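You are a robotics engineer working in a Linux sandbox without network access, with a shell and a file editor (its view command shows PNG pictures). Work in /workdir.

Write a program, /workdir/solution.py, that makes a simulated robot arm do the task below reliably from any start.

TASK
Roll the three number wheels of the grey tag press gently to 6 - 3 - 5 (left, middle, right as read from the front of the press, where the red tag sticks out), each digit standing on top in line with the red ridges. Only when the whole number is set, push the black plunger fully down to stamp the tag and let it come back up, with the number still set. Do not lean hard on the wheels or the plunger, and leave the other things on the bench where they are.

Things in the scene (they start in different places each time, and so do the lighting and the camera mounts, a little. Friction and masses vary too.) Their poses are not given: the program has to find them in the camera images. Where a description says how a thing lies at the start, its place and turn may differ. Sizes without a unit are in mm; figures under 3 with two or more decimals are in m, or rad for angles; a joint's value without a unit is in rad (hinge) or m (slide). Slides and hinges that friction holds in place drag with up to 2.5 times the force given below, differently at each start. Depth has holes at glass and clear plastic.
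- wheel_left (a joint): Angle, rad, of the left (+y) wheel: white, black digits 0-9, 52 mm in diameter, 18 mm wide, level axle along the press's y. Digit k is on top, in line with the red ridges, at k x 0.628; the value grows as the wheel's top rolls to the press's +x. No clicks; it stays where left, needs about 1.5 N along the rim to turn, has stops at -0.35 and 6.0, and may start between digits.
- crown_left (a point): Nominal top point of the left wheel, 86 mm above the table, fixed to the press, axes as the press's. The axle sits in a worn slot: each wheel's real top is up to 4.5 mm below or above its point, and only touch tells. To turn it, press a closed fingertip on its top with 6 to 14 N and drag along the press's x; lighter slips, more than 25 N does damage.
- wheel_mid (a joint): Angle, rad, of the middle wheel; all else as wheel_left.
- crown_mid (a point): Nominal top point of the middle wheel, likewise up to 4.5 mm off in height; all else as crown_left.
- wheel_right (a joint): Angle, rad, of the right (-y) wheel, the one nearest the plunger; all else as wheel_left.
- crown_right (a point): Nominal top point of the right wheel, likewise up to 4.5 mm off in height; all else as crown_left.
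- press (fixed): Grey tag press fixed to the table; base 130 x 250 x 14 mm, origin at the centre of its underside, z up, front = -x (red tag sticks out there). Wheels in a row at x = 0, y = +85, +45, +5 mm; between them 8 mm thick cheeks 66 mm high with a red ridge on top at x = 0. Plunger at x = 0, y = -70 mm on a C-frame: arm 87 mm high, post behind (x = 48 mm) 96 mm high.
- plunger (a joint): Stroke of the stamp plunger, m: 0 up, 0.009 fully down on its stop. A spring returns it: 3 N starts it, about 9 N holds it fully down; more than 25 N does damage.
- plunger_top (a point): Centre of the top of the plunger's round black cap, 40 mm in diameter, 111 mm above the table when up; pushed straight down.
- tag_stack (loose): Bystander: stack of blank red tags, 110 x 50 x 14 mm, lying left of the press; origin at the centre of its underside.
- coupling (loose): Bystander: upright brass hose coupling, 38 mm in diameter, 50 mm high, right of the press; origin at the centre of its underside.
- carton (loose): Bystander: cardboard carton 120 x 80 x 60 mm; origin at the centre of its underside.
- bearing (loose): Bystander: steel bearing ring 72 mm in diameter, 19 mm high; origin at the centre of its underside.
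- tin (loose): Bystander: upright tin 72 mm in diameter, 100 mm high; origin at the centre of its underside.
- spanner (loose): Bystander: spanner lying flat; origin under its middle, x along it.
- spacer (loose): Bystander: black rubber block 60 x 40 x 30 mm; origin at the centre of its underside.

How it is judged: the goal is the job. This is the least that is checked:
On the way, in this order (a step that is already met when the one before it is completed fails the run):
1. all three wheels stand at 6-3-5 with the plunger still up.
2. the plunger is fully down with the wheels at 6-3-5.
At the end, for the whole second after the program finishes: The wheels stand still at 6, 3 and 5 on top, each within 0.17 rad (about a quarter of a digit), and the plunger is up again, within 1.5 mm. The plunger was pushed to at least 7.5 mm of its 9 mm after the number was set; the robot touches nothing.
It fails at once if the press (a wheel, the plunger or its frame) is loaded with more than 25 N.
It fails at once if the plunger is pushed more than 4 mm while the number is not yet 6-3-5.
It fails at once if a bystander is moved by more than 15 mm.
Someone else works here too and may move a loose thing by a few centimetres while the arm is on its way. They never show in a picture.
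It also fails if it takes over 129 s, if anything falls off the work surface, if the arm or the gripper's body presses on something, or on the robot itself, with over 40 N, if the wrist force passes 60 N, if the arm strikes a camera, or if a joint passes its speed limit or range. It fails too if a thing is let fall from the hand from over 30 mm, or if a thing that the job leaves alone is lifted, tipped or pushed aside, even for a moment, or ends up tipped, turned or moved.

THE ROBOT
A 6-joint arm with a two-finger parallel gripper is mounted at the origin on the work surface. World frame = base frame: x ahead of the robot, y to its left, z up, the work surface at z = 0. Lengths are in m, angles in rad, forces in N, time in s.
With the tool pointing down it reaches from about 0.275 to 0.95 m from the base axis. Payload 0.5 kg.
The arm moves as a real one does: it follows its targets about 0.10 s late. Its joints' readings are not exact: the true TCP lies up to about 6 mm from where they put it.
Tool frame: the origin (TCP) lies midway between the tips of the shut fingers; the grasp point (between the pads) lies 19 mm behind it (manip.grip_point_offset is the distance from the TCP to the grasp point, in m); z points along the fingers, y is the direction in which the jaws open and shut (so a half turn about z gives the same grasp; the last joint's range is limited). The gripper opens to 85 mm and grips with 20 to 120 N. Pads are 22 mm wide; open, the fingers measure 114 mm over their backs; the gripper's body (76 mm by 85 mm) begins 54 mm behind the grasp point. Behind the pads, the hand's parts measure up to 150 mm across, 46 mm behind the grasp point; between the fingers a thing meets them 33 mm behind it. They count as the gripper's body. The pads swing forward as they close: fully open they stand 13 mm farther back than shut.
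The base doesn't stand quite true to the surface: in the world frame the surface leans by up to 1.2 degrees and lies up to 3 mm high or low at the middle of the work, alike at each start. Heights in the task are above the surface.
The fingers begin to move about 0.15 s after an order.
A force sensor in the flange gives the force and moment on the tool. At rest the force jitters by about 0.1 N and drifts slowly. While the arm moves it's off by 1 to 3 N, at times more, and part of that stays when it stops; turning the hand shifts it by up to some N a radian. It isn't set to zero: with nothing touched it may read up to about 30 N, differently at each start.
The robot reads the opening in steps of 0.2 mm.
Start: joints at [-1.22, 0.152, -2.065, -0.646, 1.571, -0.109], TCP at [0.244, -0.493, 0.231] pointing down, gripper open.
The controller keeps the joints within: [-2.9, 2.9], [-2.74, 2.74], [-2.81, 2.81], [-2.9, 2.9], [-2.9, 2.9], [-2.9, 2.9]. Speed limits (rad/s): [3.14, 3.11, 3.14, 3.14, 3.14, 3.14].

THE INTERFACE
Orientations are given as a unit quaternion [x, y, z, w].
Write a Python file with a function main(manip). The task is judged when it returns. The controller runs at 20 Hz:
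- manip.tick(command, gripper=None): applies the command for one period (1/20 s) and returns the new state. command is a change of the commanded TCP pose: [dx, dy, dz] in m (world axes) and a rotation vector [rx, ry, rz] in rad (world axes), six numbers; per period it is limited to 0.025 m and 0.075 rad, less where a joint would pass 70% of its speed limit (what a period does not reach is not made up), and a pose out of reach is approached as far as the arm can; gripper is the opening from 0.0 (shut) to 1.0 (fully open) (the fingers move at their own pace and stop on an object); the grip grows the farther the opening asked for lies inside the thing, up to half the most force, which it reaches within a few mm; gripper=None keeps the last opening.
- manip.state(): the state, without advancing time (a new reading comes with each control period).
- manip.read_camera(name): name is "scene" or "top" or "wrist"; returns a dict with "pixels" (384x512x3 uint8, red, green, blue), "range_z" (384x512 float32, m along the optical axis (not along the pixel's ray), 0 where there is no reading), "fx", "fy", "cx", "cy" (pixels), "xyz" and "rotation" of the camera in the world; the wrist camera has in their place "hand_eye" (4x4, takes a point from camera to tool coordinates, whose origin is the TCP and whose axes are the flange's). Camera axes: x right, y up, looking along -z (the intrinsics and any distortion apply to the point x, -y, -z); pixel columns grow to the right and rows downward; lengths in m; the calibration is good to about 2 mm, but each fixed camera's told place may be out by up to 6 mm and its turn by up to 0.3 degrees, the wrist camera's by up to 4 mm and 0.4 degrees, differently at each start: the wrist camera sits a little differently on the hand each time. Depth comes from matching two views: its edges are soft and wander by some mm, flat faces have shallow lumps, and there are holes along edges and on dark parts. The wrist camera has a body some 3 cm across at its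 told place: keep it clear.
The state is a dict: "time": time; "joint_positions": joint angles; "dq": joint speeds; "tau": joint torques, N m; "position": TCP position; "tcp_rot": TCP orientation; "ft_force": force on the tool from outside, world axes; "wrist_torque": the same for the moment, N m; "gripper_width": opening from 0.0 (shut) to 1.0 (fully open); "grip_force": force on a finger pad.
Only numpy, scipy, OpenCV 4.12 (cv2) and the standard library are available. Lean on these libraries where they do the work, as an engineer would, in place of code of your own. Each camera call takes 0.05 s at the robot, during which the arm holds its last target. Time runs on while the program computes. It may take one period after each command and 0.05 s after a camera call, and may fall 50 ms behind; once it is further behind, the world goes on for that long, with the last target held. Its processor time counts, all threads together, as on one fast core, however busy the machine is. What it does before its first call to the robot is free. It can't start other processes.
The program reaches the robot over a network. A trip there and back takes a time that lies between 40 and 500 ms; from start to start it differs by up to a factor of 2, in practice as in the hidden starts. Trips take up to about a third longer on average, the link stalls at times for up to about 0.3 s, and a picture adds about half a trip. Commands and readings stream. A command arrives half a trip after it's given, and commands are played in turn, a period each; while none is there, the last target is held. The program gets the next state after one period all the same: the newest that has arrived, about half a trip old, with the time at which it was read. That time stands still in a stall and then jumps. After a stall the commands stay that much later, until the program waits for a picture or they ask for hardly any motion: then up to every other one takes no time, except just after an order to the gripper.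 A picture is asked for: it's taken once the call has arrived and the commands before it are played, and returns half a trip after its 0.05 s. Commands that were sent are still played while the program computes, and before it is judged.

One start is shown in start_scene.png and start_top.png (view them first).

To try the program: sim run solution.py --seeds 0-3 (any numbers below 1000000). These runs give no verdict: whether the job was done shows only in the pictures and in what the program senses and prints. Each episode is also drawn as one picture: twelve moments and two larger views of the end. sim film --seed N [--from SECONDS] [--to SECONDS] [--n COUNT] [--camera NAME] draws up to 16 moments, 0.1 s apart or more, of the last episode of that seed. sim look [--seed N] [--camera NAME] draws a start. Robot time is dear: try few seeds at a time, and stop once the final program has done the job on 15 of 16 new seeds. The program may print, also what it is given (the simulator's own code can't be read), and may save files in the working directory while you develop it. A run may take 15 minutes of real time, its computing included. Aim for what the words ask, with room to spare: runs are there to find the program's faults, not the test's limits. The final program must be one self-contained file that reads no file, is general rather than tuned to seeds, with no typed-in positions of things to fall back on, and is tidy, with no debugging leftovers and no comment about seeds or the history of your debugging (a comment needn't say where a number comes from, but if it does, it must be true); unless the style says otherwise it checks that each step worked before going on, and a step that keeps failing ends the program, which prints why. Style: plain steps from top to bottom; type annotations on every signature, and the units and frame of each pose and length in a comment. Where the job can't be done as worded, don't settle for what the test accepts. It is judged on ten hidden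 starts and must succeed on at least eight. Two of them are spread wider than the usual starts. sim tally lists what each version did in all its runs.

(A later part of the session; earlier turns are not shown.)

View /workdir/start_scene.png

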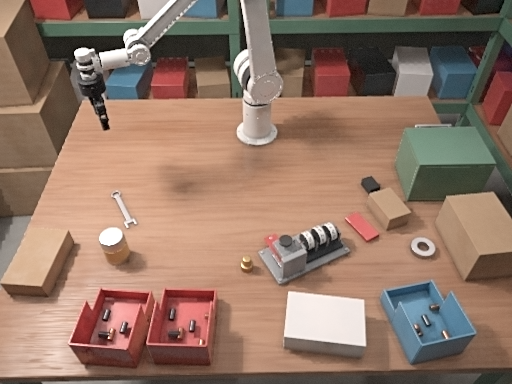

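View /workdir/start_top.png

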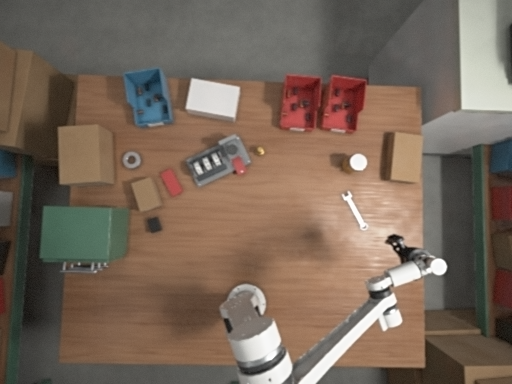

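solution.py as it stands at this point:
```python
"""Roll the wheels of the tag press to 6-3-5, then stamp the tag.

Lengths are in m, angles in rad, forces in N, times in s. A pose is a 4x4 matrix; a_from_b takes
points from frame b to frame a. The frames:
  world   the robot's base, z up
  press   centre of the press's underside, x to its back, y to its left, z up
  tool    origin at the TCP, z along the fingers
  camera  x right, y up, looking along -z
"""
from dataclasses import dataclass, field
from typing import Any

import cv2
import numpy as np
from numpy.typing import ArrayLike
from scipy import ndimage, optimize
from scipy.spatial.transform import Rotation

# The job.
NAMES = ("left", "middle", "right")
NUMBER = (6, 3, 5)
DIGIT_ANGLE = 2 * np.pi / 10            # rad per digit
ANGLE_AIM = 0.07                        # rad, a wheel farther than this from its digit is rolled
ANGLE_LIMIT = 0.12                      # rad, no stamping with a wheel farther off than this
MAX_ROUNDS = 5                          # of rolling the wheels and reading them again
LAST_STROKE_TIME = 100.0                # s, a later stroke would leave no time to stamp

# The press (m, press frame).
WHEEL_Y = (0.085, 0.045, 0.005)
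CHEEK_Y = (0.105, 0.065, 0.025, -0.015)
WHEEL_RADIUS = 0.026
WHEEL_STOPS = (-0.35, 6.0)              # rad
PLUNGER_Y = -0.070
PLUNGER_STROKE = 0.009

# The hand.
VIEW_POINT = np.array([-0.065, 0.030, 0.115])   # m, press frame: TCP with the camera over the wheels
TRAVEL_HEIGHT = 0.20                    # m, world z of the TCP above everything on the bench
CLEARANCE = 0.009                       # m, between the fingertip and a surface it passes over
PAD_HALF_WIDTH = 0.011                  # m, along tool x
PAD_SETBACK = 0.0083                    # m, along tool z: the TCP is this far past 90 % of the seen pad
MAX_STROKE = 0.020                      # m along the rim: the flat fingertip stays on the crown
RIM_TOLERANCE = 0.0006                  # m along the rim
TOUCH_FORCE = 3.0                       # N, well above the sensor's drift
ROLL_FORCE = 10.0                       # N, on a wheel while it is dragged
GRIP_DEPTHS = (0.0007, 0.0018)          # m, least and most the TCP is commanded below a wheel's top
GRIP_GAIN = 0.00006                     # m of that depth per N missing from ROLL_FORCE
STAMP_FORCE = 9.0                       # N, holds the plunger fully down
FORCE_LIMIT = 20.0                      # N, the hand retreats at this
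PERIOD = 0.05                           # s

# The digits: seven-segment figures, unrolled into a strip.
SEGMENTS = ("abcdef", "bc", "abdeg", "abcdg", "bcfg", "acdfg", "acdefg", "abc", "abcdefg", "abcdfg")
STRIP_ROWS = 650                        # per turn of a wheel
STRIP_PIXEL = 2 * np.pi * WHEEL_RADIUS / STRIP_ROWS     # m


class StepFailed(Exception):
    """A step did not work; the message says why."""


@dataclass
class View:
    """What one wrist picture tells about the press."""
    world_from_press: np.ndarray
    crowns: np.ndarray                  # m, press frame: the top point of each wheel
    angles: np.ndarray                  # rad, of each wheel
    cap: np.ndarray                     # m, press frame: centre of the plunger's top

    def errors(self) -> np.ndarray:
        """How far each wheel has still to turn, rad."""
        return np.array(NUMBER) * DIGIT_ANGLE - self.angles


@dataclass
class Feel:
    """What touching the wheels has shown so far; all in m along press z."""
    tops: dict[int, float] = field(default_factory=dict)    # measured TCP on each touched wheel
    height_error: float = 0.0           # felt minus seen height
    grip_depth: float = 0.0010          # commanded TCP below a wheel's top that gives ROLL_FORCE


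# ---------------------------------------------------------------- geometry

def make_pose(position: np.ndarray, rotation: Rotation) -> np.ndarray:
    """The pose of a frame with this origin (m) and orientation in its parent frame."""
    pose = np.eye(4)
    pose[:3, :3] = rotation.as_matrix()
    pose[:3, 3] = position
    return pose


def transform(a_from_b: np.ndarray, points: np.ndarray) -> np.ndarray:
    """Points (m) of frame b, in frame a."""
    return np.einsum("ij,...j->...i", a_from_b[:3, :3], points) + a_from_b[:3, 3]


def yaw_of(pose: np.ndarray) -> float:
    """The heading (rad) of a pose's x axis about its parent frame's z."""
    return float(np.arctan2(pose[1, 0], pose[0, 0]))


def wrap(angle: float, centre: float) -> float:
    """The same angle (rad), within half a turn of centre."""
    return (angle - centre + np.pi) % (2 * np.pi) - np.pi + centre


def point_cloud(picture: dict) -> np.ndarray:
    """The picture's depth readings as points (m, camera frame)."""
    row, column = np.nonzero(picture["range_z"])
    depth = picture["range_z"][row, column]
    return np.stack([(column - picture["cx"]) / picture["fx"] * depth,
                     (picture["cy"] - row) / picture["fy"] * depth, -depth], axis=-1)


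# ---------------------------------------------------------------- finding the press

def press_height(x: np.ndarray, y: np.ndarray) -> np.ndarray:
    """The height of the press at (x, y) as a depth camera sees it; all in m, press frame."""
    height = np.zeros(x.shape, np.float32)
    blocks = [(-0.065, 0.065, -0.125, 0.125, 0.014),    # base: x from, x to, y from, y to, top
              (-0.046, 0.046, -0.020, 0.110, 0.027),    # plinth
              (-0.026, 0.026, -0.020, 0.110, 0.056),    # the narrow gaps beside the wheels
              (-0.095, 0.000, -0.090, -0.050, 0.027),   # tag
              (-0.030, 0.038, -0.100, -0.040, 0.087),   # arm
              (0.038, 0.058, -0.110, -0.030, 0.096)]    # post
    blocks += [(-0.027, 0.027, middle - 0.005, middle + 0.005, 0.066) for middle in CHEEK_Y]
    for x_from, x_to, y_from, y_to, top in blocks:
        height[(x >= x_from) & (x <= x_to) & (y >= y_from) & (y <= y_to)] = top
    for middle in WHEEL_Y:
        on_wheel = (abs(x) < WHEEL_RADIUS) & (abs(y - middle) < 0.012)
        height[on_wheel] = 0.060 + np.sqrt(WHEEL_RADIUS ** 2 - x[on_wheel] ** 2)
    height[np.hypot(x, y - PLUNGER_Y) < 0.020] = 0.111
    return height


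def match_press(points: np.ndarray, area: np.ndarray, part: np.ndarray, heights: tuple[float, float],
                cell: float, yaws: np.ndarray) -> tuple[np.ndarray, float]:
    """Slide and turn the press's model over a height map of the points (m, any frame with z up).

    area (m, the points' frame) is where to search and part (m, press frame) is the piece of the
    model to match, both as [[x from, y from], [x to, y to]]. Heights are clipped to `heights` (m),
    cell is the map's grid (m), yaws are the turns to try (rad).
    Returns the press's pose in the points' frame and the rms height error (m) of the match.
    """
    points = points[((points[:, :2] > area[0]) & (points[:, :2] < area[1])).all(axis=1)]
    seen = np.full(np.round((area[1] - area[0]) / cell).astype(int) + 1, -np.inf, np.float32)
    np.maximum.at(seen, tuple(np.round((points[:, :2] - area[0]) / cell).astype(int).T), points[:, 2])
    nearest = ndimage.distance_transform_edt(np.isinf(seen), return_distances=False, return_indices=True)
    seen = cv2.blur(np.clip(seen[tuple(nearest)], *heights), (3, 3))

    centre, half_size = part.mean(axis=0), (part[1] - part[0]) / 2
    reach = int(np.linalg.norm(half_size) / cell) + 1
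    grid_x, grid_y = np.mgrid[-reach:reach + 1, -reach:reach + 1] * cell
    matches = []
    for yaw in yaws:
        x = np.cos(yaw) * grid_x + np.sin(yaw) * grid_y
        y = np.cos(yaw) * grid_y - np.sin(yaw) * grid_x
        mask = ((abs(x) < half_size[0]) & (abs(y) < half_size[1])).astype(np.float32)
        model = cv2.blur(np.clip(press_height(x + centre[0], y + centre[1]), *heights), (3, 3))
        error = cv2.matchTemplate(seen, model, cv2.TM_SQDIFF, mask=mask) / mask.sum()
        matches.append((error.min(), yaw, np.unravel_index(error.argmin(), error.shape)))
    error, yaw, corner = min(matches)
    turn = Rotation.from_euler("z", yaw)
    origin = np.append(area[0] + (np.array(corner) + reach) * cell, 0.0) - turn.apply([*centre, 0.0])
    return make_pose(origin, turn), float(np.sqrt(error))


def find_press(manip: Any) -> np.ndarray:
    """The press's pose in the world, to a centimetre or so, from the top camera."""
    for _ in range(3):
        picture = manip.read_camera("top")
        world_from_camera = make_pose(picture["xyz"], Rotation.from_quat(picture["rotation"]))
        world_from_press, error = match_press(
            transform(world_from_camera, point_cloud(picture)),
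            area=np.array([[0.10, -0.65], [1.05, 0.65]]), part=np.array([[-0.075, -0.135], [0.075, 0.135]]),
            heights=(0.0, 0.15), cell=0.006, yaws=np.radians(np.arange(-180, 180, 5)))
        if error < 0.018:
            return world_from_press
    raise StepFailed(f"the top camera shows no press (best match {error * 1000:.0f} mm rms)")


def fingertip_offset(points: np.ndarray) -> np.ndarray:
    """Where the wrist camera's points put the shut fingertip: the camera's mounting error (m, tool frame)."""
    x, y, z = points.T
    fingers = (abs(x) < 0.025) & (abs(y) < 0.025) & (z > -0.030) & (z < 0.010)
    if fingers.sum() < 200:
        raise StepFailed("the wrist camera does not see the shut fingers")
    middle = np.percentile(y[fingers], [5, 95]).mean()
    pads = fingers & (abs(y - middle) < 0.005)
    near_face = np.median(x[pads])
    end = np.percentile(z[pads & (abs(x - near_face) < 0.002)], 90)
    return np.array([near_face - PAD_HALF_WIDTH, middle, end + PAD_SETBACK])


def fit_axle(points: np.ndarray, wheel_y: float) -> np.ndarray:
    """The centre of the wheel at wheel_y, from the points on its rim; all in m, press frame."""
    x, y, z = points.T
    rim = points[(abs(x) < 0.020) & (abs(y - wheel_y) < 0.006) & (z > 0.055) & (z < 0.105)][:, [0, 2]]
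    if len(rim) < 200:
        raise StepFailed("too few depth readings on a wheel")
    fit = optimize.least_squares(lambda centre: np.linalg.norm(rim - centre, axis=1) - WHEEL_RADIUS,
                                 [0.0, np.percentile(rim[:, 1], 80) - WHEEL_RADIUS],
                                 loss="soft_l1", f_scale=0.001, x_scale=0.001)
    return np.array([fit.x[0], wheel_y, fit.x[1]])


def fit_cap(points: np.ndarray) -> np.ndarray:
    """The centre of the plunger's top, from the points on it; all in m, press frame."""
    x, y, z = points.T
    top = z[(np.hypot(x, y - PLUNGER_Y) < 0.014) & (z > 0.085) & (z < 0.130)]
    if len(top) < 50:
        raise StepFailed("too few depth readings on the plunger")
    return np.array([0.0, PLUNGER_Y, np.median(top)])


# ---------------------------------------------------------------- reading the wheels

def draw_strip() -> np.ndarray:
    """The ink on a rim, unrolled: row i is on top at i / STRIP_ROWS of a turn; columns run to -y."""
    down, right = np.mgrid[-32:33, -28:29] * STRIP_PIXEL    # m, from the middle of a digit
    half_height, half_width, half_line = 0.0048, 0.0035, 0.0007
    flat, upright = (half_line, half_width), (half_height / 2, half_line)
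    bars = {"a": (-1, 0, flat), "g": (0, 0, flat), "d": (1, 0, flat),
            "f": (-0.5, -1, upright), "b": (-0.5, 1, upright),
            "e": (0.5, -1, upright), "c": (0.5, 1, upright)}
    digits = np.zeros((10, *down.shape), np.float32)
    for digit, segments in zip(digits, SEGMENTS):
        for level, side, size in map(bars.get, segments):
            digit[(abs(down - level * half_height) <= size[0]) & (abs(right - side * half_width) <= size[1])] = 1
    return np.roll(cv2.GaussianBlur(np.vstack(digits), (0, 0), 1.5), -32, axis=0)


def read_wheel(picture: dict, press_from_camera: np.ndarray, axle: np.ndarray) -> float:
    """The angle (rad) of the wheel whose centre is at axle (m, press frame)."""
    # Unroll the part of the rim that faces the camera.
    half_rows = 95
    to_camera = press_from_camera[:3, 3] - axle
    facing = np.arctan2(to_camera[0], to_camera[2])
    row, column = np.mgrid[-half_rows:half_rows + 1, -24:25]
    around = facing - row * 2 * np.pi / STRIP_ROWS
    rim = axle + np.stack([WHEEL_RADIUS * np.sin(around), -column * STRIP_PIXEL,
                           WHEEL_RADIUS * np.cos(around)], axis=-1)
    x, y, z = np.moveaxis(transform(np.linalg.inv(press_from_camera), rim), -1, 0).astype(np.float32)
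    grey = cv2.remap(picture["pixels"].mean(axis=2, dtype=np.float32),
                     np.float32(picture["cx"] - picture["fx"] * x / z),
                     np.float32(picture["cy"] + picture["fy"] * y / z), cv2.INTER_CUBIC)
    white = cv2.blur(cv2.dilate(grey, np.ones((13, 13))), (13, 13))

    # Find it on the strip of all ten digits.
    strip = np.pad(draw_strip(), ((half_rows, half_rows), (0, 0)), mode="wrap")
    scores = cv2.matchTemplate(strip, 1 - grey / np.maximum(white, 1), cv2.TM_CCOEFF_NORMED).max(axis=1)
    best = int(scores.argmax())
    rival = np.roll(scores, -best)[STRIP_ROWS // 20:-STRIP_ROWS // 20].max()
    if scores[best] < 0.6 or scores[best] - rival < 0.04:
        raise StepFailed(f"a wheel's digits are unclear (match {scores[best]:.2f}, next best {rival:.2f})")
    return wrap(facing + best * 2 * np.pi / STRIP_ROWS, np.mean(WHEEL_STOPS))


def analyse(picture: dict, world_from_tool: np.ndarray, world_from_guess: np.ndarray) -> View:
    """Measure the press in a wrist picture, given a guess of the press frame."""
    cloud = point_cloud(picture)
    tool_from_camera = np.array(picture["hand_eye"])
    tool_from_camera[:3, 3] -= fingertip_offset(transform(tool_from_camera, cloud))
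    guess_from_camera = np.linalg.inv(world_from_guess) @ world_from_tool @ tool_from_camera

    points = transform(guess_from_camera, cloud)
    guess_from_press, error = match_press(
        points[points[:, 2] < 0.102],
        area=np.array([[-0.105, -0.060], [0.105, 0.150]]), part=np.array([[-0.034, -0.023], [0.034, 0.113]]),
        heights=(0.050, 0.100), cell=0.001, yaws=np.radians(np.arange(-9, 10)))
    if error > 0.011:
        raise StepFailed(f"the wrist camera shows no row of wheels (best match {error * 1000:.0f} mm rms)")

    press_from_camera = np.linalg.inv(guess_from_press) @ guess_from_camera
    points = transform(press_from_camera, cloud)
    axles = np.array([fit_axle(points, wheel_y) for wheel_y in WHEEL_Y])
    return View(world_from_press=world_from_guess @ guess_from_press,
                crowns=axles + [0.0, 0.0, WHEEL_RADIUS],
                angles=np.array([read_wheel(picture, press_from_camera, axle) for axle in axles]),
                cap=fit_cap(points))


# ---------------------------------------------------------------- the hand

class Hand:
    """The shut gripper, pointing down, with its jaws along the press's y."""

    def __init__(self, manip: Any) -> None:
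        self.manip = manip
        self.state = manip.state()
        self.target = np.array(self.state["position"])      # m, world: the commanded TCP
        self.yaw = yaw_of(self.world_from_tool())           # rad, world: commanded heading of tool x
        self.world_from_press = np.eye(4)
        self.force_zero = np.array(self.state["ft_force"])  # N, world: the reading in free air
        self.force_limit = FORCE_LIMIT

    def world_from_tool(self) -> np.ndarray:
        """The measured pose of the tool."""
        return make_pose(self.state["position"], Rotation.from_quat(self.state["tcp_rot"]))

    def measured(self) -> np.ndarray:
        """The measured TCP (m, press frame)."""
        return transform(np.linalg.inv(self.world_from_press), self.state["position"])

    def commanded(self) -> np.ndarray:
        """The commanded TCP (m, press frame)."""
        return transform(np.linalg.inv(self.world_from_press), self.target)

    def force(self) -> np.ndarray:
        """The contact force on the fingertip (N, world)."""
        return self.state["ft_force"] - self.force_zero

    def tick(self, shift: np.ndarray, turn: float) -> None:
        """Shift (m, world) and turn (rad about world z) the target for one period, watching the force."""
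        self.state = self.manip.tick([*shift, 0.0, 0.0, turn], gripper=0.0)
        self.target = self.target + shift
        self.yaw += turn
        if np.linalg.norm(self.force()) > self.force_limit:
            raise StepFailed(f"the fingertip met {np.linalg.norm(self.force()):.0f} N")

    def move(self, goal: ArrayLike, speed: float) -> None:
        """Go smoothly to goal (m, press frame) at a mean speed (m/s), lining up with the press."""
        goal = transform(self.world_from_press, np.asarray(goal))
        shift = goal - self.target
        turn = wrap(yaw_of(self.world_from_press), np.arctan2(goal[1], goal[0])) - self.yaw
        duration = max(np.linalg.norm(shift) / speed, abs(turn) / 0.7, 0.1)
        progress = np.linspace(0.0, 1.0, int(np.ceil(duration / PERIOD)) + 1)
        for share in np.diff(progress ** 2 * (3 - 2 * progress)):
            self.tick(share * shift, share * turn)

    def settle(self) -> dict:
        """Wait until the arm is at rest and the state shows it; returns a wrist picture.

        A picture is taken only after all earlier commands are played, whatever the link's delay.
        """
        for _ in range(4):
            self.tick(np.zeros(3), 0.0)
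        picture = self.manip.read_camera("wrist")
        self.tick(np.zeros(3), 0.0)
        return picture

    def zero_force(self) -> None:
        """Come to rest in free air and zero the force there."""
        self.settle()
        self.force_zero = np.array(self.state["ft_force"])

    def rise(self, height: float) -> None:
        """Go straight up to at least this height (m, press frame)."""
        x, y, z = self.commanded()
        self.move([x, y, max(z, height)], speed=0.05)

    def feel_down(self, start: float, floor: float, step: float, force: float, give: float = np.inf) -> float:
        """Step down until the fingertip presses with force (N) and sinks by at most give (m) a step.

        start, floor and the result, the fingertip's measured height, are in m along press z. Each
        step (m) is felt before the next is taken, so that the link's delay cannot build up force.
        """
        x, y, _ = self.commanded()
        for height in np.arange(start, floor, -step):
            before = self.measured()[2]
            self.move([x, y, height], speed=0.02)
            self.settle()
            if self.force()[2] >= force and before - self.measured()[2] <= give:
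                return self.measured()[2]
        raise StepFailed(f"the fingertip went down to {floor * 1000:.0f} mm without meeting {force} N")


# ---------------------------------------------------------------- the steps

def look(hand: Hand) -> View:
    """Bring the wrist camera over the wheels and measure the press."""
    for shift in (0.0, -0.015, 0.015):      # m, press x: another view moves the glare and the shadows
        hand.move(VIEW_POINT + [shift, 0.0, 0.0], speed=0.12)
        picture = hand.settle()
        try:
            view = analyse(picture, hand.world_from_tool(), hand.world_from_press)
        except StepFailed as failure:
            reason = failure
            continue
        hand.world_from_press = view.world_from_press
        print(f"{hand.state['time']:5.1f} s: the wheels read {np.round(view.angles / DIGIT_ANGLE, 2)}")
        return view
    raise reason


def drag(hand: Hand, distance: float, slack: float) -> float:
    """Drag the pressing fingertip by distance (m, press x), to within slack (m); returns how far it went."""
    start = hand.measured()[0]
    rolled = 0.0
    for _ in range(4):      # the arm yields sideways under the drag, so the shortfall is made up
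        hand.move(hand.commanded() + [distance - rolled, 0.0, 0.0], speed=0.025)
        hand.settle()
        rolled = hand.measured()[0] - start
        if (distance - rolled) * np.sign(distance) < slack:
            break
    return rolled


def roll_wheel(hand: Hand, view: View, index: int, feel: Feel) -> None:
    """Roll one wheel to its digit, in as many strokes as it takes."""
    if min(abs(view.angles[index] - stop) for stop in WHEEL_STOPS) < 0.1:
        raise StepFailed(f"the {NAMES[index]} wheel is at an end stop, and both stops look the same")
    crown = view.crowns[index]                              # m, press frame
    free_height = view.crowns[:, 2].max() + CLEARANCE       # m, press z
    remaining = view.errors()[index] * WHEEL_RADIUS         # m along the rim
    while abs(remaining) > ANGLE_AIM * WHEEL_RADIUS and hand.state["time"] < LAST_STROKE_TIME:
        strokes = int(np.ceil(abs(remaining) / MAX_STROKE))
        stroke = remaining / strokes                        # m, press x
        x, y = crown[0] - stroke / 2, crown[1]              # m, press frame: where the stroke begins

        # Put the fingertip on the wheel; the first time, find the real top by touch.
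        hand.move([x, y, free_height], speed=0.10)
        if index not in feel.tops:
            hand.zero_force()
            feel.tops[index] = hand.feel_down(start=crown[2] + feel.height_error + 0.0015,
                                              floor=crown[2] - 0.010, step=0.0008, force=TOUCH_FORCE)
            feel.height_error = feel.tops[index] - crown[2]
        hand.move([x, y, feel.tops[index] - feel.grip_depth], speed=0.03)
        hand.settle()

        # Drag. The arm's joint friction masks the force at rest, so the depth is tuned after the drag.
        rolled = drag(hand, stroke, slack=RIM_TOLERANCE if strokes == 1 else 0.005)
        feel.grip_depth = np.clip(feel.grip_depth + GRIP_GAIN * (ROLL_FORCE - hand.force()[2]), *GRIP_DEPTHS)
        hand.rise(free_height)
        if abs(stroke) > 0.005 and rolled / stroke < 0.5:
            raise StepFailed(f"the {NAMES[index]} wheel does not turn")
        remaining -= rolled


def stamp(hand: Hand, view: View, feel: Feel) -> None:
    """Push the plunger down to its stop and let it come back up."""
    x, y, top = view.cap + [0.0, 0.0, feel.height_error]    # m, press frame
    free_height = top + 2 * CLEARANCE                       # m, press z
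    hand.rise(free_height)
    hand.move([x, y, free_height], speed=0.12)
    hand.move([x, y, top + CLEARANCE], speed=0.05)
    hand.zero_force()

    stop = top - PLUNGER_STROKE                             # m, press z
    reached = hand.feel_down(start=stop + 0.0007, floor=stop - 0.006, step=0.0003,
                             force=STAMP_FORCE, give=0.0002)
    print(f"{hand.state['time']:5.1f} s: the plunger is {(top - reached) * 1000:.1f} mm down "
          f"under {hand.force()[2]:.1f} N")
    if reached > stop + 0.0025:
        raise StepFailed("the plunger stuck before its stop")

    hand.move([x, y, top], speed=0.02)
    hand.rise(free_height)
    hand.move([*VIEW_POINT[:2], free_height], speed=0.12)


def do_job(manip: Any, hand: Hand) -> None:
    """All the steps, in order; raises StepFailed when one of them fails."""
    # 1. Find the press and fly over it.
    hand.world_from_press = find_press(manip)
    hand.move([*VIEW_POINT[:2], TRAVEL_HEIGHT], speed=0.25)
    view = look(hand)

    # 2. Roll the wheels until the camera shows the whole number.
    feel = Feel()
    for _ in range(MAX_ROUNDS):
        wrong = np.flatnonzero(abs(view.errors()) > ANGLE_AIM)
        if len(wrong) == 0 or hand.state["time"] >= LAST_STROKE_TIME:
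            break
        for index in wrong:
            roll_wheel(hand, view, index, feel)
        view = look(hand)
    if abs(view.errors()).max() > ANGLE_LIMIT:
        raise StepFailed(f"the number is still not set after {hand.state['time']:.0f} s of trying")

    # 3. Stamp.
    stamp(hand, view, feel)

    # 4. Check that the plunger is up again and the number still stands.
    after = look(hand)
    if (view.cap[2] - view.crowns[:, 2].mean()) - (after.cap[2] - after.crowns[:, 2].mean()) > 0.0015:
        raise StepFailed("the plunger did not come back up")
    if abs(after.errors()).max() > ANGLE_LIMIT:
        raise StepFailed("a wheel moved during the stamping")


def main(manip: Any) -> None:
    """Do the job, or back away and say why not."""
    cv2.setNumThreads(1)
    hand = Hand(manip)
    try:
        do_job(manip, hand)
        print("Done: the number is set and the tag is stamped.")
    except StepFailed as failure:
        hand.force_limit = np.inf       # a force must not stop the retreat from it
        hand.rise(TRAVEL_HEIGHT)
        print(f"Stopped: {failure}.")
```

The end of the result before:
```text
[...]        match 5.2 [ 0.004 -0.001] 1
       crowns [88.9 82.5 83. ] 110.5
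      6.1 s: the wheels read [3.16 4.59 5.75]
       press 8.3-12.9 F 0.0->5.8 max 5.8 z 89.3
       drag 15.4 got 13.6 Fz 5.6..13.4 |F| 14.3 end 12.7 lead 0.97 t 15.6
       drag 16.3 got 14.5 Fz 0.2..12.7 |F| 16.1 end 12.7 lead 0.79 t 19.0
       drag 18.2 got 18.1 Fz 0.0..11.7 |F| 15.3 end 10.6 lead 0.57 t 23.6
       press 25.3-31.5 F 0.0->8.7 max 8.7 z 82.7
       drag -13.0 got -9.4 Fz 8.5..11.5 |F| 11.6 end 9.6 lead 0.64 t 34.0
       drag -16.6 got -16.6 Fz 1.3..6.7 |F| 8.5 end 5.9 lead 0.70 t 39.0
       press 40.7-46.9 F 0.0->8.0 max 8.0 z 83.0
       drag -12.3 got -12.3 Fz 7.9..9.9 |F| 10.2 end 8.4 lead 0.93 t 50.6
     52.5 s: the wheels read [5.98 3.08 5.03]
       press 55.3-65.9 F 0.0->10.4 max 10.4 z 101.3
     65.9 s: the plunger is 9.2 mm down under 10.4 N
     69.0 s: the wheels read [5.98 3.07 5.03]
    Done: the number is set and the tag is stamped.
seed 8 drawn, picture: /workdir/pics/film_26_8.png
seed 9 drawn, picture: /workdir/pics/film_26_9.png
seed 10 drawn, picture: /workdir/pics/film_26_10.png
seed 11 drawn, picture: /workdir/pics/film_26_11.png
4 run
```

```bash
cd /workdir; sed -i 's/^FORCE_LIMIT = 20.0 /FORCE_LIMIT = 22.0 /' solution.py; sed -n '1,90p;255,460p' solution.py; awk 'length>115' solution.py
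```

```bash
cd /workdir; sim run solution.py --seeds 100-107
```

```text
"""Roll the wheels of the tag press to 6-3-5, then stamp the tag.

Lengths are in m, angles in rad, forces in N, times in s. A pose is a 4x4 matrix; a_from_b takes
points from frame b to frame a. The frames:
  world   the robot's base, z up
  press   centre of the press's underside, x to its back, y to its left, z up
  tool    origin at the TCP, z along the fingers
  camera  x right, y up, looking along -z
"""
from dataclasses import dataclass, field
from typing import Any

import cv2
import numpy as np
from numpy.typing import ArrayLike
from scipy import ndimage, optimize
from scipy.spatial.transform import Rotation

# The job.
NAMES = ("left", "middle", "right")
NUMBER = (6, 3, 5)
DIGIT_ANGLE = 2 * np.pi / 10            # rad per digit
ANGLE_AIM = 0.07                        # rad, a wheel farther than this from its digit is rolled
ANGLE_LIMIT = 0.12                      # rad, no stamping with a wheel farther off than this
MAX_ROUNDS = 5                          # of rolling the wheels and reading them again
LAST_STROKE_TIME = 100.0                # s, a later stroke would leave no time to stamp

# The press (m, press frame).
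WHEEL_Y = (0.085, 0.045, 0.005)
CHEEK_Y = (0.105, 0.065, 0.025, -0.015)
WHEEL_RADIUS = 0.026
WHEEL_STOPS = (-0.35, 6.0)              # rad
PLUNGER_Y = -0.070
PLUNGER_STROKE = 0.009

# The hand.
VIEW_POINT = np.array([-0.065, 0.030, 0.115])   # m, press frame: TCP with the camera over the wheels
TRAVEL_HEIGHT = 0.20                    # m, world z of the TCP above everything on the bench
CLEARANCE = 0.009                       # m, between the fingertip and a surface it passes over
PAD_HALF_WIDTH = 0.011                  # m, along tool x
PAD_SETBACK = 0.0083                    # m, along tool z: the TCP is this far past 90 % of the seen pad
MAX_STROKE = 0.020                      # m along the rim: the flat fingertip stays on the crown
RIM_TOLERANCE = 0.0006                  # m along the rim
TOUCH_FORCE = 3.0                       # N, well above the sensor's drift
ROLL_FORCE = 10.0                       # N, on a wheel while it is dragged
GRIP_DEPTHS = (0.0007, 0.0018)          # m, least and most the TCP is commanded below a wheel's top
GRIP_GAIN = 0.00006                     # m of that depth per N missing from ROLL_FORCE
STAMP_FORCE = 9.0                       # N, holds the plunger fully down
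FORCE_LIMIT = 22.0                      # N, the hand retreats at this
PERIOD = 0.05                           # s

# The digits: seven-segment figures, unrolled into a strip.
SEGMENTS = ("abcdef", "bc", "abdeg", "abcdg", "bcfg", "acdfg", "acdefg", "abc", "abcdefg", "abcdfg")
STRIP_ROWS = 650                        # per turn of a wheel
STRIP_PIXEL = 2 * np.pi * WHEEL_RADIUS / STRIP_ROWS     # m


class StepFailed(Exception):
    """A step did not work; the message says why."""


@dataclass
class View:
    """What one wrist picture tells about the press."""
    world_from_press: np.ndarray
    crowns: np.ndarray                  # m, press frame: the top point of each wheel
    angles: np.ndarray                  # rad, of each wheel
    cap: np.ndarray                     # m, press frame: centre of the plunger's top

    def errors(self) -> np.ndarray:
        """How far each wheel has still to turn, rad."""
        return np.array(NUMBER) * DIGIT_ANGLE - self.angles


@dataclass
class Feel:
    """What touching the wheels has shown so far; all in m along press z."""
    tops: dict[int, float] = field(default_factory=dict)    # measured TCP on each touched wheel
    height_error: float = 0.0           # felt minus seen height
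    grip_depth: float = 0.0010          # commanded TCP below a wheel's top that gives ROLL_FORCE


# ---------------------------------------------------------------- geometry

def make_pose(position: np.ndarray, rotation: Rotation) -> np.ndarray:
    """The pose of a frame with this origin (m) and orientation in its parent frame."""
    pose = np.eye(4)
    pose[:3, :3] = rotation.as_matrix()
    pose[:3, 3] = position
    return pose
    if scores[best] < 0.6 or scores[best] - rival < 0.04:
        raise StepFailed(f"a wheel's digits are unclear (match {scores[best]:.2f}, next best {rival:.2f})")
    return wrap(facing + best * 2 * np.pi / STRIP_ROWS, np.mean(WHEEL_STOPS))


def analyse(picture: dict, world_from_tool: np.ndarray, world_from_guess: np.ndarray) -> View:
    """Measure the press in a wrist picture, given a guess of the press frame."""
    cloud = point_cloud(picture)
    tool_from_camera = np.array(picture["hand_eye"])
    tool_from_camera[:3, 3] -= fingertip_offset(transform(tool_from_camera, cloud))
    guess_from_camera = np.linalg.inv(world_from_guess) @ world_from_tool @ tool_from_camera

    points = transform(guess_from_camera, cloud)
    guess_from_press, error = match_press(
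        points[points[:, 2] < 0.102],
        area=np.array([[-0.105, -0.060], [0.105, 0.150]]), part=np.array([[-0.034, -0.023], [0.034, 0.113]]),
        heights=(0.050, 0.100), cell=0.001, yaws=np.radians(np.arange(-9, 10)))
    if error > 0.011:
        raise StepFailed(f"the wrist camera shows no row of wheels (best match {error * 1000:.0f} mm rms)")

    press_from_camera = np.linalg.inv(guess_from_press) @ guess_from_camera
    points = transform(press_from_camera, cloud)
    axles = np.array([fit_axle(points, wheel_y) for wheel_y in WHEEL_Y])
    return View(world_from_press=world_from_guess @ guess_from_press,
                crowns=axles + [0.0, 0.0, WHEEL_RADIUS],
                angles=np.array([read_wheel(picture, press_from_camera, axle) for axle in axles]),
                cap=fit_cap(points))


# ---------------------------------------------------------------- the hand

class Hand:
    """The shut gripper, pointing down, with its jaws along the press's y."""

    def __init__(self, manip: Any) -> None:
        self.manip = manip
        self.state = manip.state()
        self.target = np.array(self.state["position"])      # m, world: the commanded TCP
        self.yaw = yaw_of(self.world_from_tool())           # rad, world: commanded heading of tool x
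        self.world_from_press = np.eye(4)
        self.force_zero = np.array(self.state["ft_force"])  # N, world: the reading in free air
        self.force_limit = FORCE_LIMIT

    def world_from_tool(self) -> np.ndarray:
        """The measured pose of the tool."""
        return make_pose(self.state["position"], Rotation.from_quat(self.state["tcp_rot"]))

    def measured(self) -> np.ndarray:
        """The measured TCP (m, press frame)."""
        return transform(np.linalg.inv(self.world_from_press), self.state["position"])

    def commanded(self) -> np.ndarray:
        """The commanded TCP (m, press frame)."""
        return transform(np.linalg.inv(self.world_from_press), self.target)

    def force(self) -> np.ndarray:
        """The contact force on the fingertip (N, world)."""
        return self.state["ft_force"] - self.force_zero

    def tick(self, shift: np.ndarray, turn: float) -> None:
        """Shift (m, world) and turn (rad about world z) the target for one period, watching the force."""
        self.state = self.manip.tick([*shift, 0.0, 0.0, turn], gripper=0.0)
        self.target = self.target + shift
        self.yaw += turn
        if np.linalg.norm(self.force()) > self.force_limit:
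            raise StepFailed(f"the fingertip met {np.linalg.norm(self.force()):.0f} N")

    def move(self, goal: ArrayLike, speed: float) -> None:
        """Go smoothly to goal (m, press frame) at a mean speed (m/s), lining up with the press."""
        goal = transform(self.world_from_press, np.asarray(goal))
        shift = goal - self.target
        turn = wrap(yaw_of(self.world_from_press), np.arctan2(goal[1], goal[0])) - self.yaw
        duration = max(np.linalg.norm(shift) / speed, abs(turn) / 0.7, 0.1)
        progress = np.linspace(0.0, 1.0, int(np.ceil(duration / PERIOD)) + 1)
        for share in np.diff(progress ** 2 * (3 - 2 * progress)):
            self.tick(share * shift, share * turn)

    def settle(self) -> dict:
        """Wait until the arm is at rest and the state shows it; returns a wrist picture.

        A picture is taken only after all earlier commands are played, whatever the link's delay.
        """
        for _ in range(4):
            self.tick(np.zeros(3), 0.0)
        picture = self.manip.read_camera("wrist")
        self.tick(np.zeros(3), 0.0)
        return picture

    def zero_force(self) -> None:
        """Come to rest in free air and zero the force there."""
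        self.settle()
        self.force_zero = np.array(self.state["ft_force"])

    def rise(self, height: float) -> None:
        """Go straight up to at least this height (m, press frame)."""
        x, y, z = self.commanded()
        self.move([x, y, max(z, height)], speed=0.05)

    def feel_down(self, start: float, floor: float, step: float, force: float, give: float = np.inf) -> float:
        """Step down until the fingertip presses with force (N) and sinks by at most give (m) a step.

        start, floor and the result, the fingertip's measured height, are in m along press z. Each
        step (m) is felt before the next is taken, so that the link's delay cannot build up force.
        """
        x, y, _ = self.commanded()
        for height in np.arange(start, floor, -step):
            before = self.measured()[2]
            self.move([x, y, height], speed=0.02)
            self.settle()
            if self.force()[2] >= force and before - self.measured()[2] <= give:
                return self.measured()[2]
        raise StepFailed(f"the fingertip went down to {floor * 1000:.0f} mm without meeting {force} N")


# ---------------------------------------------------------------- the steps

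def look(hand: Hand) -> View:
    """Bring the wrist camera over the wheels and measure the press."""
    for shift in (0.0, -0.015, 0.015):      # m, press x: another view moves the glare and the shadows
        hand.move(VIEW_POINT + [shift, 0.0, 0.0], speed=0.12)
        picture = hand.settle()
        try:
            view = analyse(picture, hand.world_from_tool(), hand.world_from_press)
        except StepFailed as failure:
            reason = failure
            continue
        hand.world_from_press = view.world_from_press
        print(f"{hand.state['time']:5.1f} s: the wheels read {np.round(view.angles / DIGIT_ANGLE, 2)}")
        return view
    raise reason


def drag(hand: Hand, distance: float, slack: float) -> float:
    """Drag the pressing fingertip by distance (m, press x), to within slack (m); returns how far it went."""
    start = hand.measured()[0]
    rolled = 0.0
    for _ in range(4):      # the arm yields sideways under the drag, so the shortfall is made up
        hand.move(hand.commanded() + [distance - rolled, 0.0, 0.0], speed=0.025)
        hand.settle()
        rolled = hand.measured()[0] - start
        if (distance - rolled) * np.sign(distance) < slack:
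            break
    return rolled


def roll_wheel(hand: Hand, view: View, index: int, feel: Feel) -> None:
    """Roll one wheel to its digit, in as many strokes as it takes."""
    if min(abs(view.angles[index] - stop) for stop in WHEEL_STOPS) < 0.1:
        raise StepFailed(f"the {NAMES[index]} wheel is at an end stop, and both stops look the same")
    crown = view.crowns[index]                              # m, press frame
    free_height = view.crowns[:, 2].max() + CLEARANCE       # m, press z
    remaining = view.errors()[index] * WHEEL_RADIUS         # m along the rim
    while abs(remaining) > ANGLE_AIM * WHEEL_RADIUS and hand.state["time"] < LAST_STROKE_TIME:
        strokes = int(np.ceil(abs(remaining) / MAX_STROKE))
        stroke = remaining / strokes                        # m, press x
        x, y = crown[0] - stroke / 2, crown[1]              # m, press frame: where the stroke begins

        # Put the fingertip on the wheel; the first time, find the real top by touch.
        hand.move([x, y, free_height], speed=0.10)
        if index not in feel.tops:
            hand.zero_force()
            feel.tops[index] = hand.feel_down(start=crown[2] + feel.height_error + 0.0015,
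                                              floor=crown[2] - 0.010, step=0.0008, force=TOUCH_FORCE)
            feel.height_error = feel.tops[index] - crown[2]
        hand.move([x, y, feel.tops[index] - feel.grip_depth], speed=0.03)
        hand.settle()

        # Drag. The arm's joint friction masks the force at rest, so the depth is tuned after the drag.
        rolled = drag(hand, stroke, slack=RIM_TOLERANCE if strokes == 1 else 0.005)
        feel.grip_depth = np.clip(feel.grip_depth + GRIP_GAIN * (ROLL_FORCE - hand.force()[2]), *GRIP_DEPTHS)
        hand.rise(free_height)
        if abs(stroke) > 0.005 and rolled / stroke < 0.5:
            raise StepFailed(f"the {NAMES[index]} wheel does not turn")
        remaining -= rolled


def stamp(hand: Hand, view: View, feel: Feel) -> None:
    """Push the plunger down to its stop and let it come back up."""
    x, y, top = view.cap + [0.0, 0.0, feel.height_error]    # m, press frame
    free_height = top + 2 * CLEARANCE                       # m, press z
    hand.rise(free_height)
    hand.move([x, y, free_height], speed=0.12)
    hand.move([x, y, top + CLEARANCE], speed=0.05)
    hand.zero_force()

    stop = top - PLUNGER_STROKE                             # m, press z
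    reached = hand.feel_down(start=stop + 0.0007, floor=stop - 0.006, step=0.0003,
                             force=STAMP_FORCE, give=0.0002)
    print(f"{hand.state['time']:5.1f} s: the plunger is {(top - reached) * 1000:.1f} mm down "
          f"under {hand.force()[2]:.1f} N")
    if reached > stop + 0.0025:
        raise StepFailed("the plunger stuck before its stop")

    hand.move([x, y, top], speed=0.02)
    hand.rise(free_height)
    hand.move([*VIEW_POINT[:2], free_height], speed=0.12)


def do_job(manip: Any, hand: Hand) -> None:
    """All the steps, in order; raises StepFailed when one of them fails."""
    # 1. Find the press and fly over it.
    hand.world_from_press = find_press(manip)
    hand.move([*VIEW_POINT[:2], TRAVEL_HEIGHT], speed=0.25)
    view = look(hand)

    # 2. Roll the wheels until the camera shows the whole number.
```

```text
seed 100: ran (60.28 s, 1.44 s of it while the program computed)
  peaks (forces smoothed over 0.04 s; joint_speed as a share of its limit): {'wrist_N': 16.9, 'joint_speed': 0.3}
  printed:
      5.3 s: the wheels read [3.56 3.81 3.12]
     45.8 s: the wheels read [6.04 3.01 5.02]
     55.6 s: the plunger is 8.9 mm down under 11.6 N
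     58.6 s: the wheels read [6.03 2.99 5.01]
    Done: the number is set and the tag is stamped.
seed 101: ran (41.7 s, 1.64 s of it while the program computed)
  peaks (forces smoothed over 0.04 s; joint_speed as a share of its limit): {'wrist_N': 14.62, 'joint_speed': 0.26}
  printed:
      4.5 s: the wheels read [4.99 4.5  5.06]
     26.1 s: the wheels read [5.99 3.02 5.06]
     37.2 s: the plunger is 9.4 mm down under 12.1 N
     40.0 s: the wheels read [6.01 3.02 5.05]
    Done: the number is set and the tag is stamped.
seed 102: ran (53.44 s, 1.52 s of it while the program computed)
  peaks (forces smoothed over 0.04 s; joint_speed as a share of its limit): {'wrist_N': 16.27, 'joint_speed': 0.28}
  printed:
      4.8 s: the wheels read [5.05 3.93 6.36]
     36.2 s: the wheels read [5.96 2.99 5.02]
     48.8 s: the plunger is 9.7 mm down under 13.9 N
     51.7 s: the wheels read [5.96 2.99 5.  ]
    Done: the number is set and the tag is stamped.
seed 103: ran (62.85 s, 1.46 s of it while the program computed)
  peaks (forces smoothed over 0.04 s; joint_speed as a share of its limit): {'wrist_N': 13.69, 'joint_speed': 0.26}
  printed:
      5.4 s: the wheels read [4.12 3.96 3.45]
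     44.6 s: the wheels read [5.96 2.94 5.03]
     58.2 s: the plunger is 9.3 mm down under 10.3 N
     61.2 s: the wheels read [5.95 2.93 5.03]
    Done: the number is set and the tag is stamped.
seed 104: ran (63.08 s, 1.34 s of it while the program computed)
  peaks (forces smoothed over 0.04 s; joint_speed as a share of its limit): {'wrist_N': 14.9, 'joint_speed': 0.28}
  printed:
      5.2 s: the wheels read [3.78 5.1  5.15]
     46.5 s: the wheels read [6.03 3.09 5.02]
     58.5 s: the plunger is 9.5 mm down under 9.3 N
     61.4 s: the wheels read [6.02 3.1  5.01]
    Done: the number is set and the tag is stamped.
seed 105: ran (66.73 s, 1.38 s of it while the program computed)
  peaks (forces smoothed over 0.04 s; joint_speed as a share of its limit): {'wrist_N': 17.24, 'joint_speed': 0.27}
  printed:
      6.0 s: the wheels read [4.26 4.99 4.28]
     49.2 s: the wheels read [6.02 3.01 4.99]
     61.9 s: the plunger is 9.0 mm down under 13.2 N
     65.0 s: the wheels read [6.02 3.02 4.98]
    Done: the number is set and the tag is stamped.
seed 106: ran (59.88 s, 1.43 s of it while the program computed)
  peaks (forces smoothed over 0.04 s; joint_speed as a share of its limit): {'wrist_N': 16.19, 'joint_speed': 0.25}
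  printed:
      4.7 s: the wheels read [3.38 5.67 6.67]
     47.4 s: the wheels read [6.05 3.01 4.96]
     55.4 s: the plunger is 8.5 mm down under 10.8 N
     58.2 s: the wheels read [6.04 3.   4.96]
    Done: the number is set and the tag is stamped.
seed 107: ran (61.18 s, 1.29 s of it while the program computed)
  peaks (forces smoothed over 0.04 s; joint_speed as a share of its limit): {'wrist_N': 14.93, 'joint_speed': 0.27}
  printed:
      4.8 s: the wheels read [3.28 4.41 7.16]
     47.5 s: the wheels read [6.04 2.95 4.92]
     56.5 s: the plunger is 8.8 mm down under 10.4 N
     59.5 s: the wheels read [6.05 2.97 4.92]
    Done: the number is set and the tag is stamped.
seed 100 drawn, picture: /workdir/pics/film_34_100.png
seed 101 drawn, picture: /workdir/pics/film_34_101.png
seed 102 drawn, picture: /workdir/pics/film_34_102.png
seed 103 drawn, picture: /workdir/pics/film_34_103.png
seed 104 drawn, picture: /workdir/pics/film_34_104.png
seed 105 drawn, picture: /workdir/pics/film_34_105.png
seed 106 drawn, picture: /workdir/pics/film_34_106.png
seed 107 drawn, picture: /workdir/pics/film_34_107.png
8 run
```

```bash
cd /workdir; sim run solution.py --seeds 108-115 | grep -v "printed:"; sim tally; python3 - <<'E'
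import cv2,glob,numpy as np
fs=[glob.glob(f'pics/film_*_{s}.png')[0] for s in range(100,116)]
ims=[cv2.imread(f) for f in fs]
w=[i[715:915,120:600] for i in ims]
cv2.imwrite('m.png',np.vstack([np.hstack(w[i:i+4]) for i in range(0,16,4)]))
w=[np.hstack([i[70:200,:300],i[520:650,900:1200]]) for i in ims]
cv2.imwrite('m2.png',np.vstack([np.hstack(w[i:i+2]) for i in range(0,16,2)]))
E
```

View /workdir/m.png

View /workdir/m2.png

```text
seed 108: ran (61.28 s, 1.5 s of it while the program computed)
  peaks (forces smoothed over 0.04 s; joint_speed as a share of its limit): {'wrist_N': 16.16, 'joint_speed': 0.25}
      5.0 s: the wheels read [3.76 4.21 6.88]
     43.3 s: the wheels read [6.01 2.97 5.  ]
     56.6 s: the plunger is 9.4 mm down under 9.2 N
     59.6 s: the wheels read [6.02 2.98 5.  ]
    Done: the number is set and the tag is stamped.
seed 109: ran (64.17 s, 1.42 s of it while the program computed)
  peaks (forces smoothed over 0.04 s; joint_speed as a share of its limit): {'wrist_N': 15.65, 'joint_speed': 0.27}
      5.3 s: the wheels read [4.03 4.28 3.13]
     47.4 s: the wheels read [6.03 2.98 4.98]
     59.5 s: the plunger is 9.4 mm down under 9.9 N
     62.5 s: the wheels read [6.05 2.98 4.99]
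    Done: the number is set and the tag is stamped.
seed 110: ran (59.44 s, 1.43 s of it while the program computed)
  peaks (forces smoothed over 0.04 s; joint_speed as a share of its limit): {'wrist_N': 16.98, 'joint_speed': 0.26}
      4.8 s: the wheels read [3.08 4.4  4.27]
     45.6 s: the wheels read [6.01 3.04 5.  ]
     54.8 s: the plunger is 8.5 mm down under 9.8 N
     57.7 s: the wheels read [6.01 3.05 5.01]
    Done: the number is set and the tag is stamped.
seed 111: ran (59.17 s, 1.46 s of it while the program computed)
  peaks (forces smoothed over 0.04 s; joint_speed as a share of its limit): {'wrist_N': 16.09, 'joint_speed': 0.23}
      4.8 s: the wheels read [4.58 3.93 3.29]
     42.3 s: the wheels read [6.01 2.99 4.99]
     54.5 s: the plunger is 9.0 mm down under 12.0 N
     57.5 s: the wheels read [6.03 3.01 4.99]
    Done: the number is set and the tag is stamped.
seed 112: ran (66.68 s, 1.36 s of it while the program computed)
  peaks (forces smoothed over 0.04 s; joint_speed as a share of its limit): {'wrist_N': 18.63, 'joint_speed': 0.28}
      5.3 s: the wheels read [3.8  5.13 3.17]
     49.2 s: the wheels read [6.02 3.01 4.97]
     62.0 s: the plunger is 9.7 mm down under 11.6 N
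     64.9 s: the wheels read [6.02 3.   4.97]
    Done: the number is set and the tag is stamped.
seed 113: ran (77.43 s, 1.64 s of it while the program computed)
  peaks (forces smoothed over 0.04 s; joint_speed as a share of its limit): {'wrist_N': 15.53, 'joint_speed': 0.28}
      5.2 s: the wheels read [4.67 4.49 6.39]
     48.7 s: the wheels read [6.02 3.06 5.12]
     56.5 s: the wheels read [6.04 3.06 5.01]
     72.3 s: the plunger is 10.0 mm down under 11.4 N
     75.6 s: the wheels read [6.04 3.05 5.01]
    Done: the number is set and the tag is stamped.
seed 114: ran (54.11 s, 1.39 s of it while the program computed)
  peaks (forces smoothed over 0.04 s; joint_speed as a share of its limit): {'wrist_N': 17.59, 'joint_speed': 0.24}
      4.7 s: the wheels read [4.5  3.97 2.88]
     37.3 s: the wheels read [6.02 2.93 5.  ]
     49.6 s: the plunger is 9.5 mm down under 13.7 N
     52.5 s: the wheels read [6.   2.92 4.99]
    Done: the number is set and the tag is stamped.
seed 115: ran (57.98 s, 1.48 s of it while the program computed)
  peaks (forces smoothed over 0.04 s; joint_speed as a share of its limit): {'wrist_N': 17.09, 'joint_speed': 0.26}
      4.8 s: the wheels read [3.3  4.44 3.97]
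     41.0 s: the wheels read [6.01 3.04 5.  ]
     53.4 s: the plunger is 9.2 mm down under 13.7 N
     56.3 s: the wheels read [6.   3.05 5.01]
    Done: the number is set and the tag is stamped.
seed 108 drawn, picture: /workdir/pics/film_42_108.png
seed 109 drawn, picture: /workdir/pics/film_42_109.png
seed 110 drawn, picture: /workdir/pics/film_42_110.png
seed 111 drawn, picture: /workdir/pics/film_42_111.png
seed 112 drawn, picture: /workdir/pics/film_42_112.png
seed 113 drawn, picture: /workdir/pics/film_42_113.png
seed 114 drawn, picture: /workdir/pics/film_42_114.png
seed 115 drawn, picture: /workdir/pics/film_42_115.png
8 run
version 1, c0.py: 4 runs, on seeds 0-3; peak wrist force 0 N, highest fall 0 mm, largest shift of a thing to be left alone 0 mm
version 2, c1.py: 2 runs, on seeds 0-1; peak wrist force 19 N, highest fall 0 mm, largest shift of a thing to be left alone 0 mm
version 3, c2.py: 2 runs, on seeds 2-3; peak wrist force 61 N, highest fall 0 mm, largest shift of a thing to be left alone 0 mm
version 4, dev.py: 4 runs, on seeds 0-3; peak wrist force 22 N, highest fall 0 mm, largest shift of a thing to be left alone 0 mm
version 5, dev.py: 4 runs, on seeds 0-3; peak wrist force 22 N, highest fall 0 mm, largest shift of a thing to be left alone 0 mm
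version 6, dev.py: 6 runs, on seeds 2-7; peak wrist force 18 N, highest fall 0 mm, largest shift of a thing to be left alone 0 mm
version 7, dev.py: 4 runs, on seeds 8-11; peak wrist force 18 N, highest fall 0 mm, largest shift of a thing to be left alone 0 mm
version 8, solution.py as it stands: 16 runs, on seeds 100-115; peak wrist force 19 N, highest fall 0 mm, largest shift of a thing to be left alone 0 mm
```

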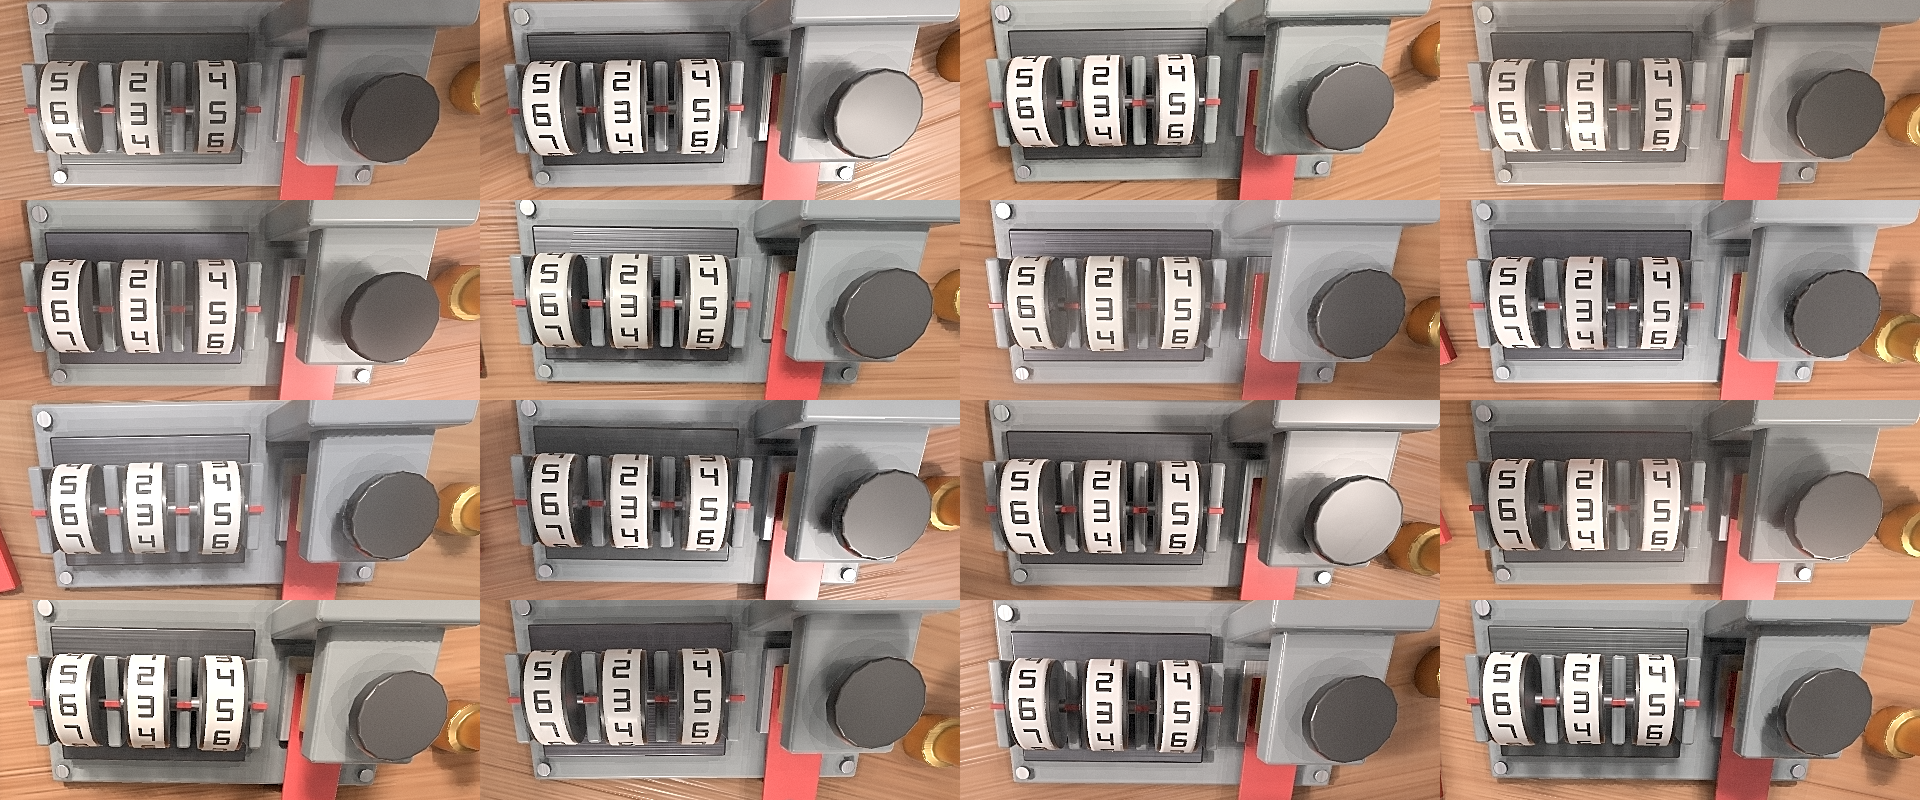

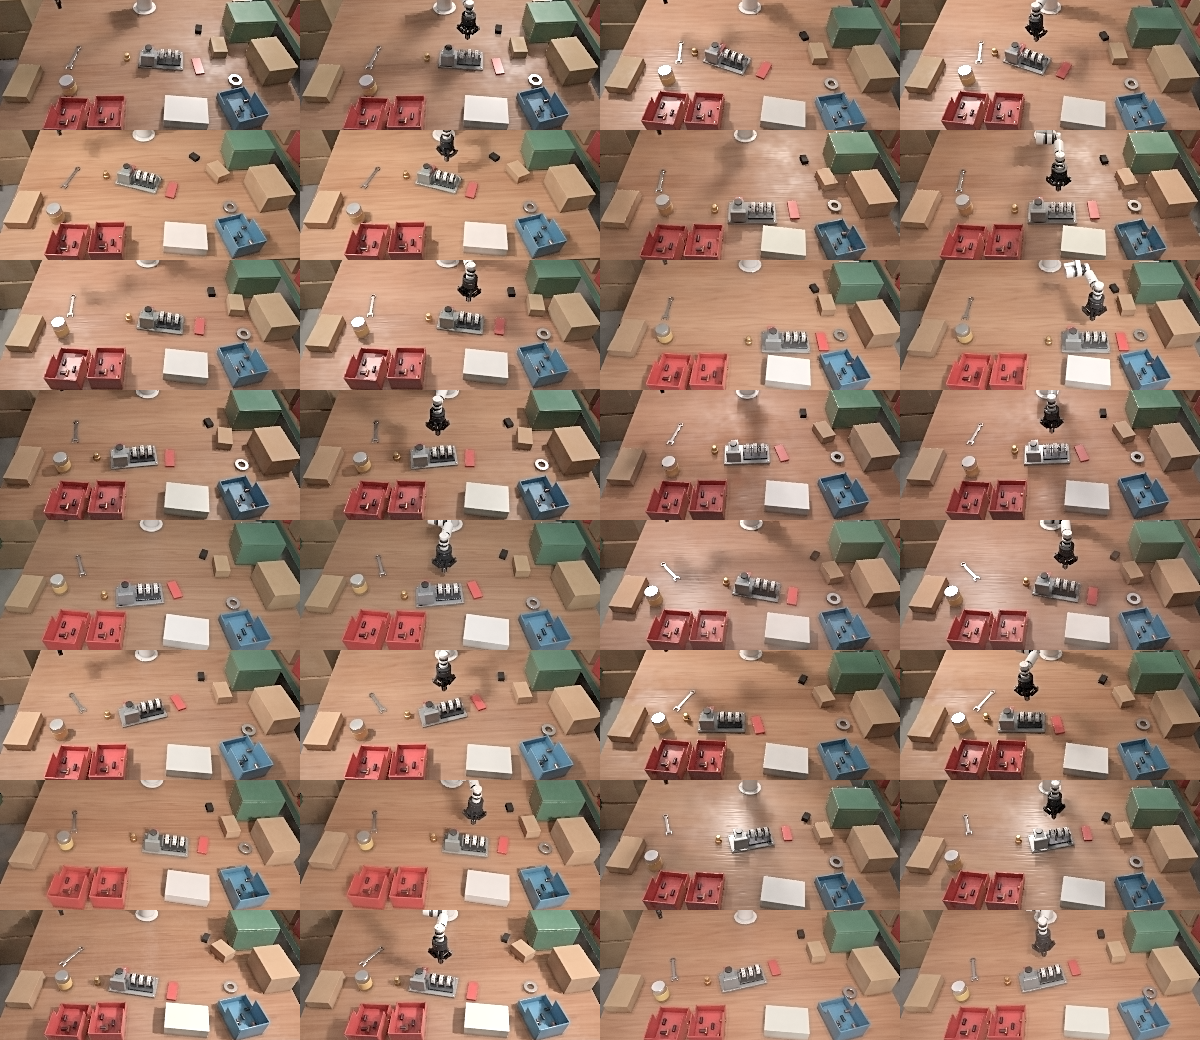

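```bash
cd /workdir; rm -rf d __pycache__ base.py c[0-2].py dev.py fin.py lg.py lib.py off*.py rd.py tz.py v[0-4].py vis.py wrap.txt m*.png; ls; sim tally | tail -1
```

```text
pics
solution.py
start_scene.png
start_top.png
version 8, solution.py as it stands: 16 runs, on seeds 100-115; peak wrist force 19 N, highest fall 0 mm, largest shift of a thing to be left alone 0 mm
```

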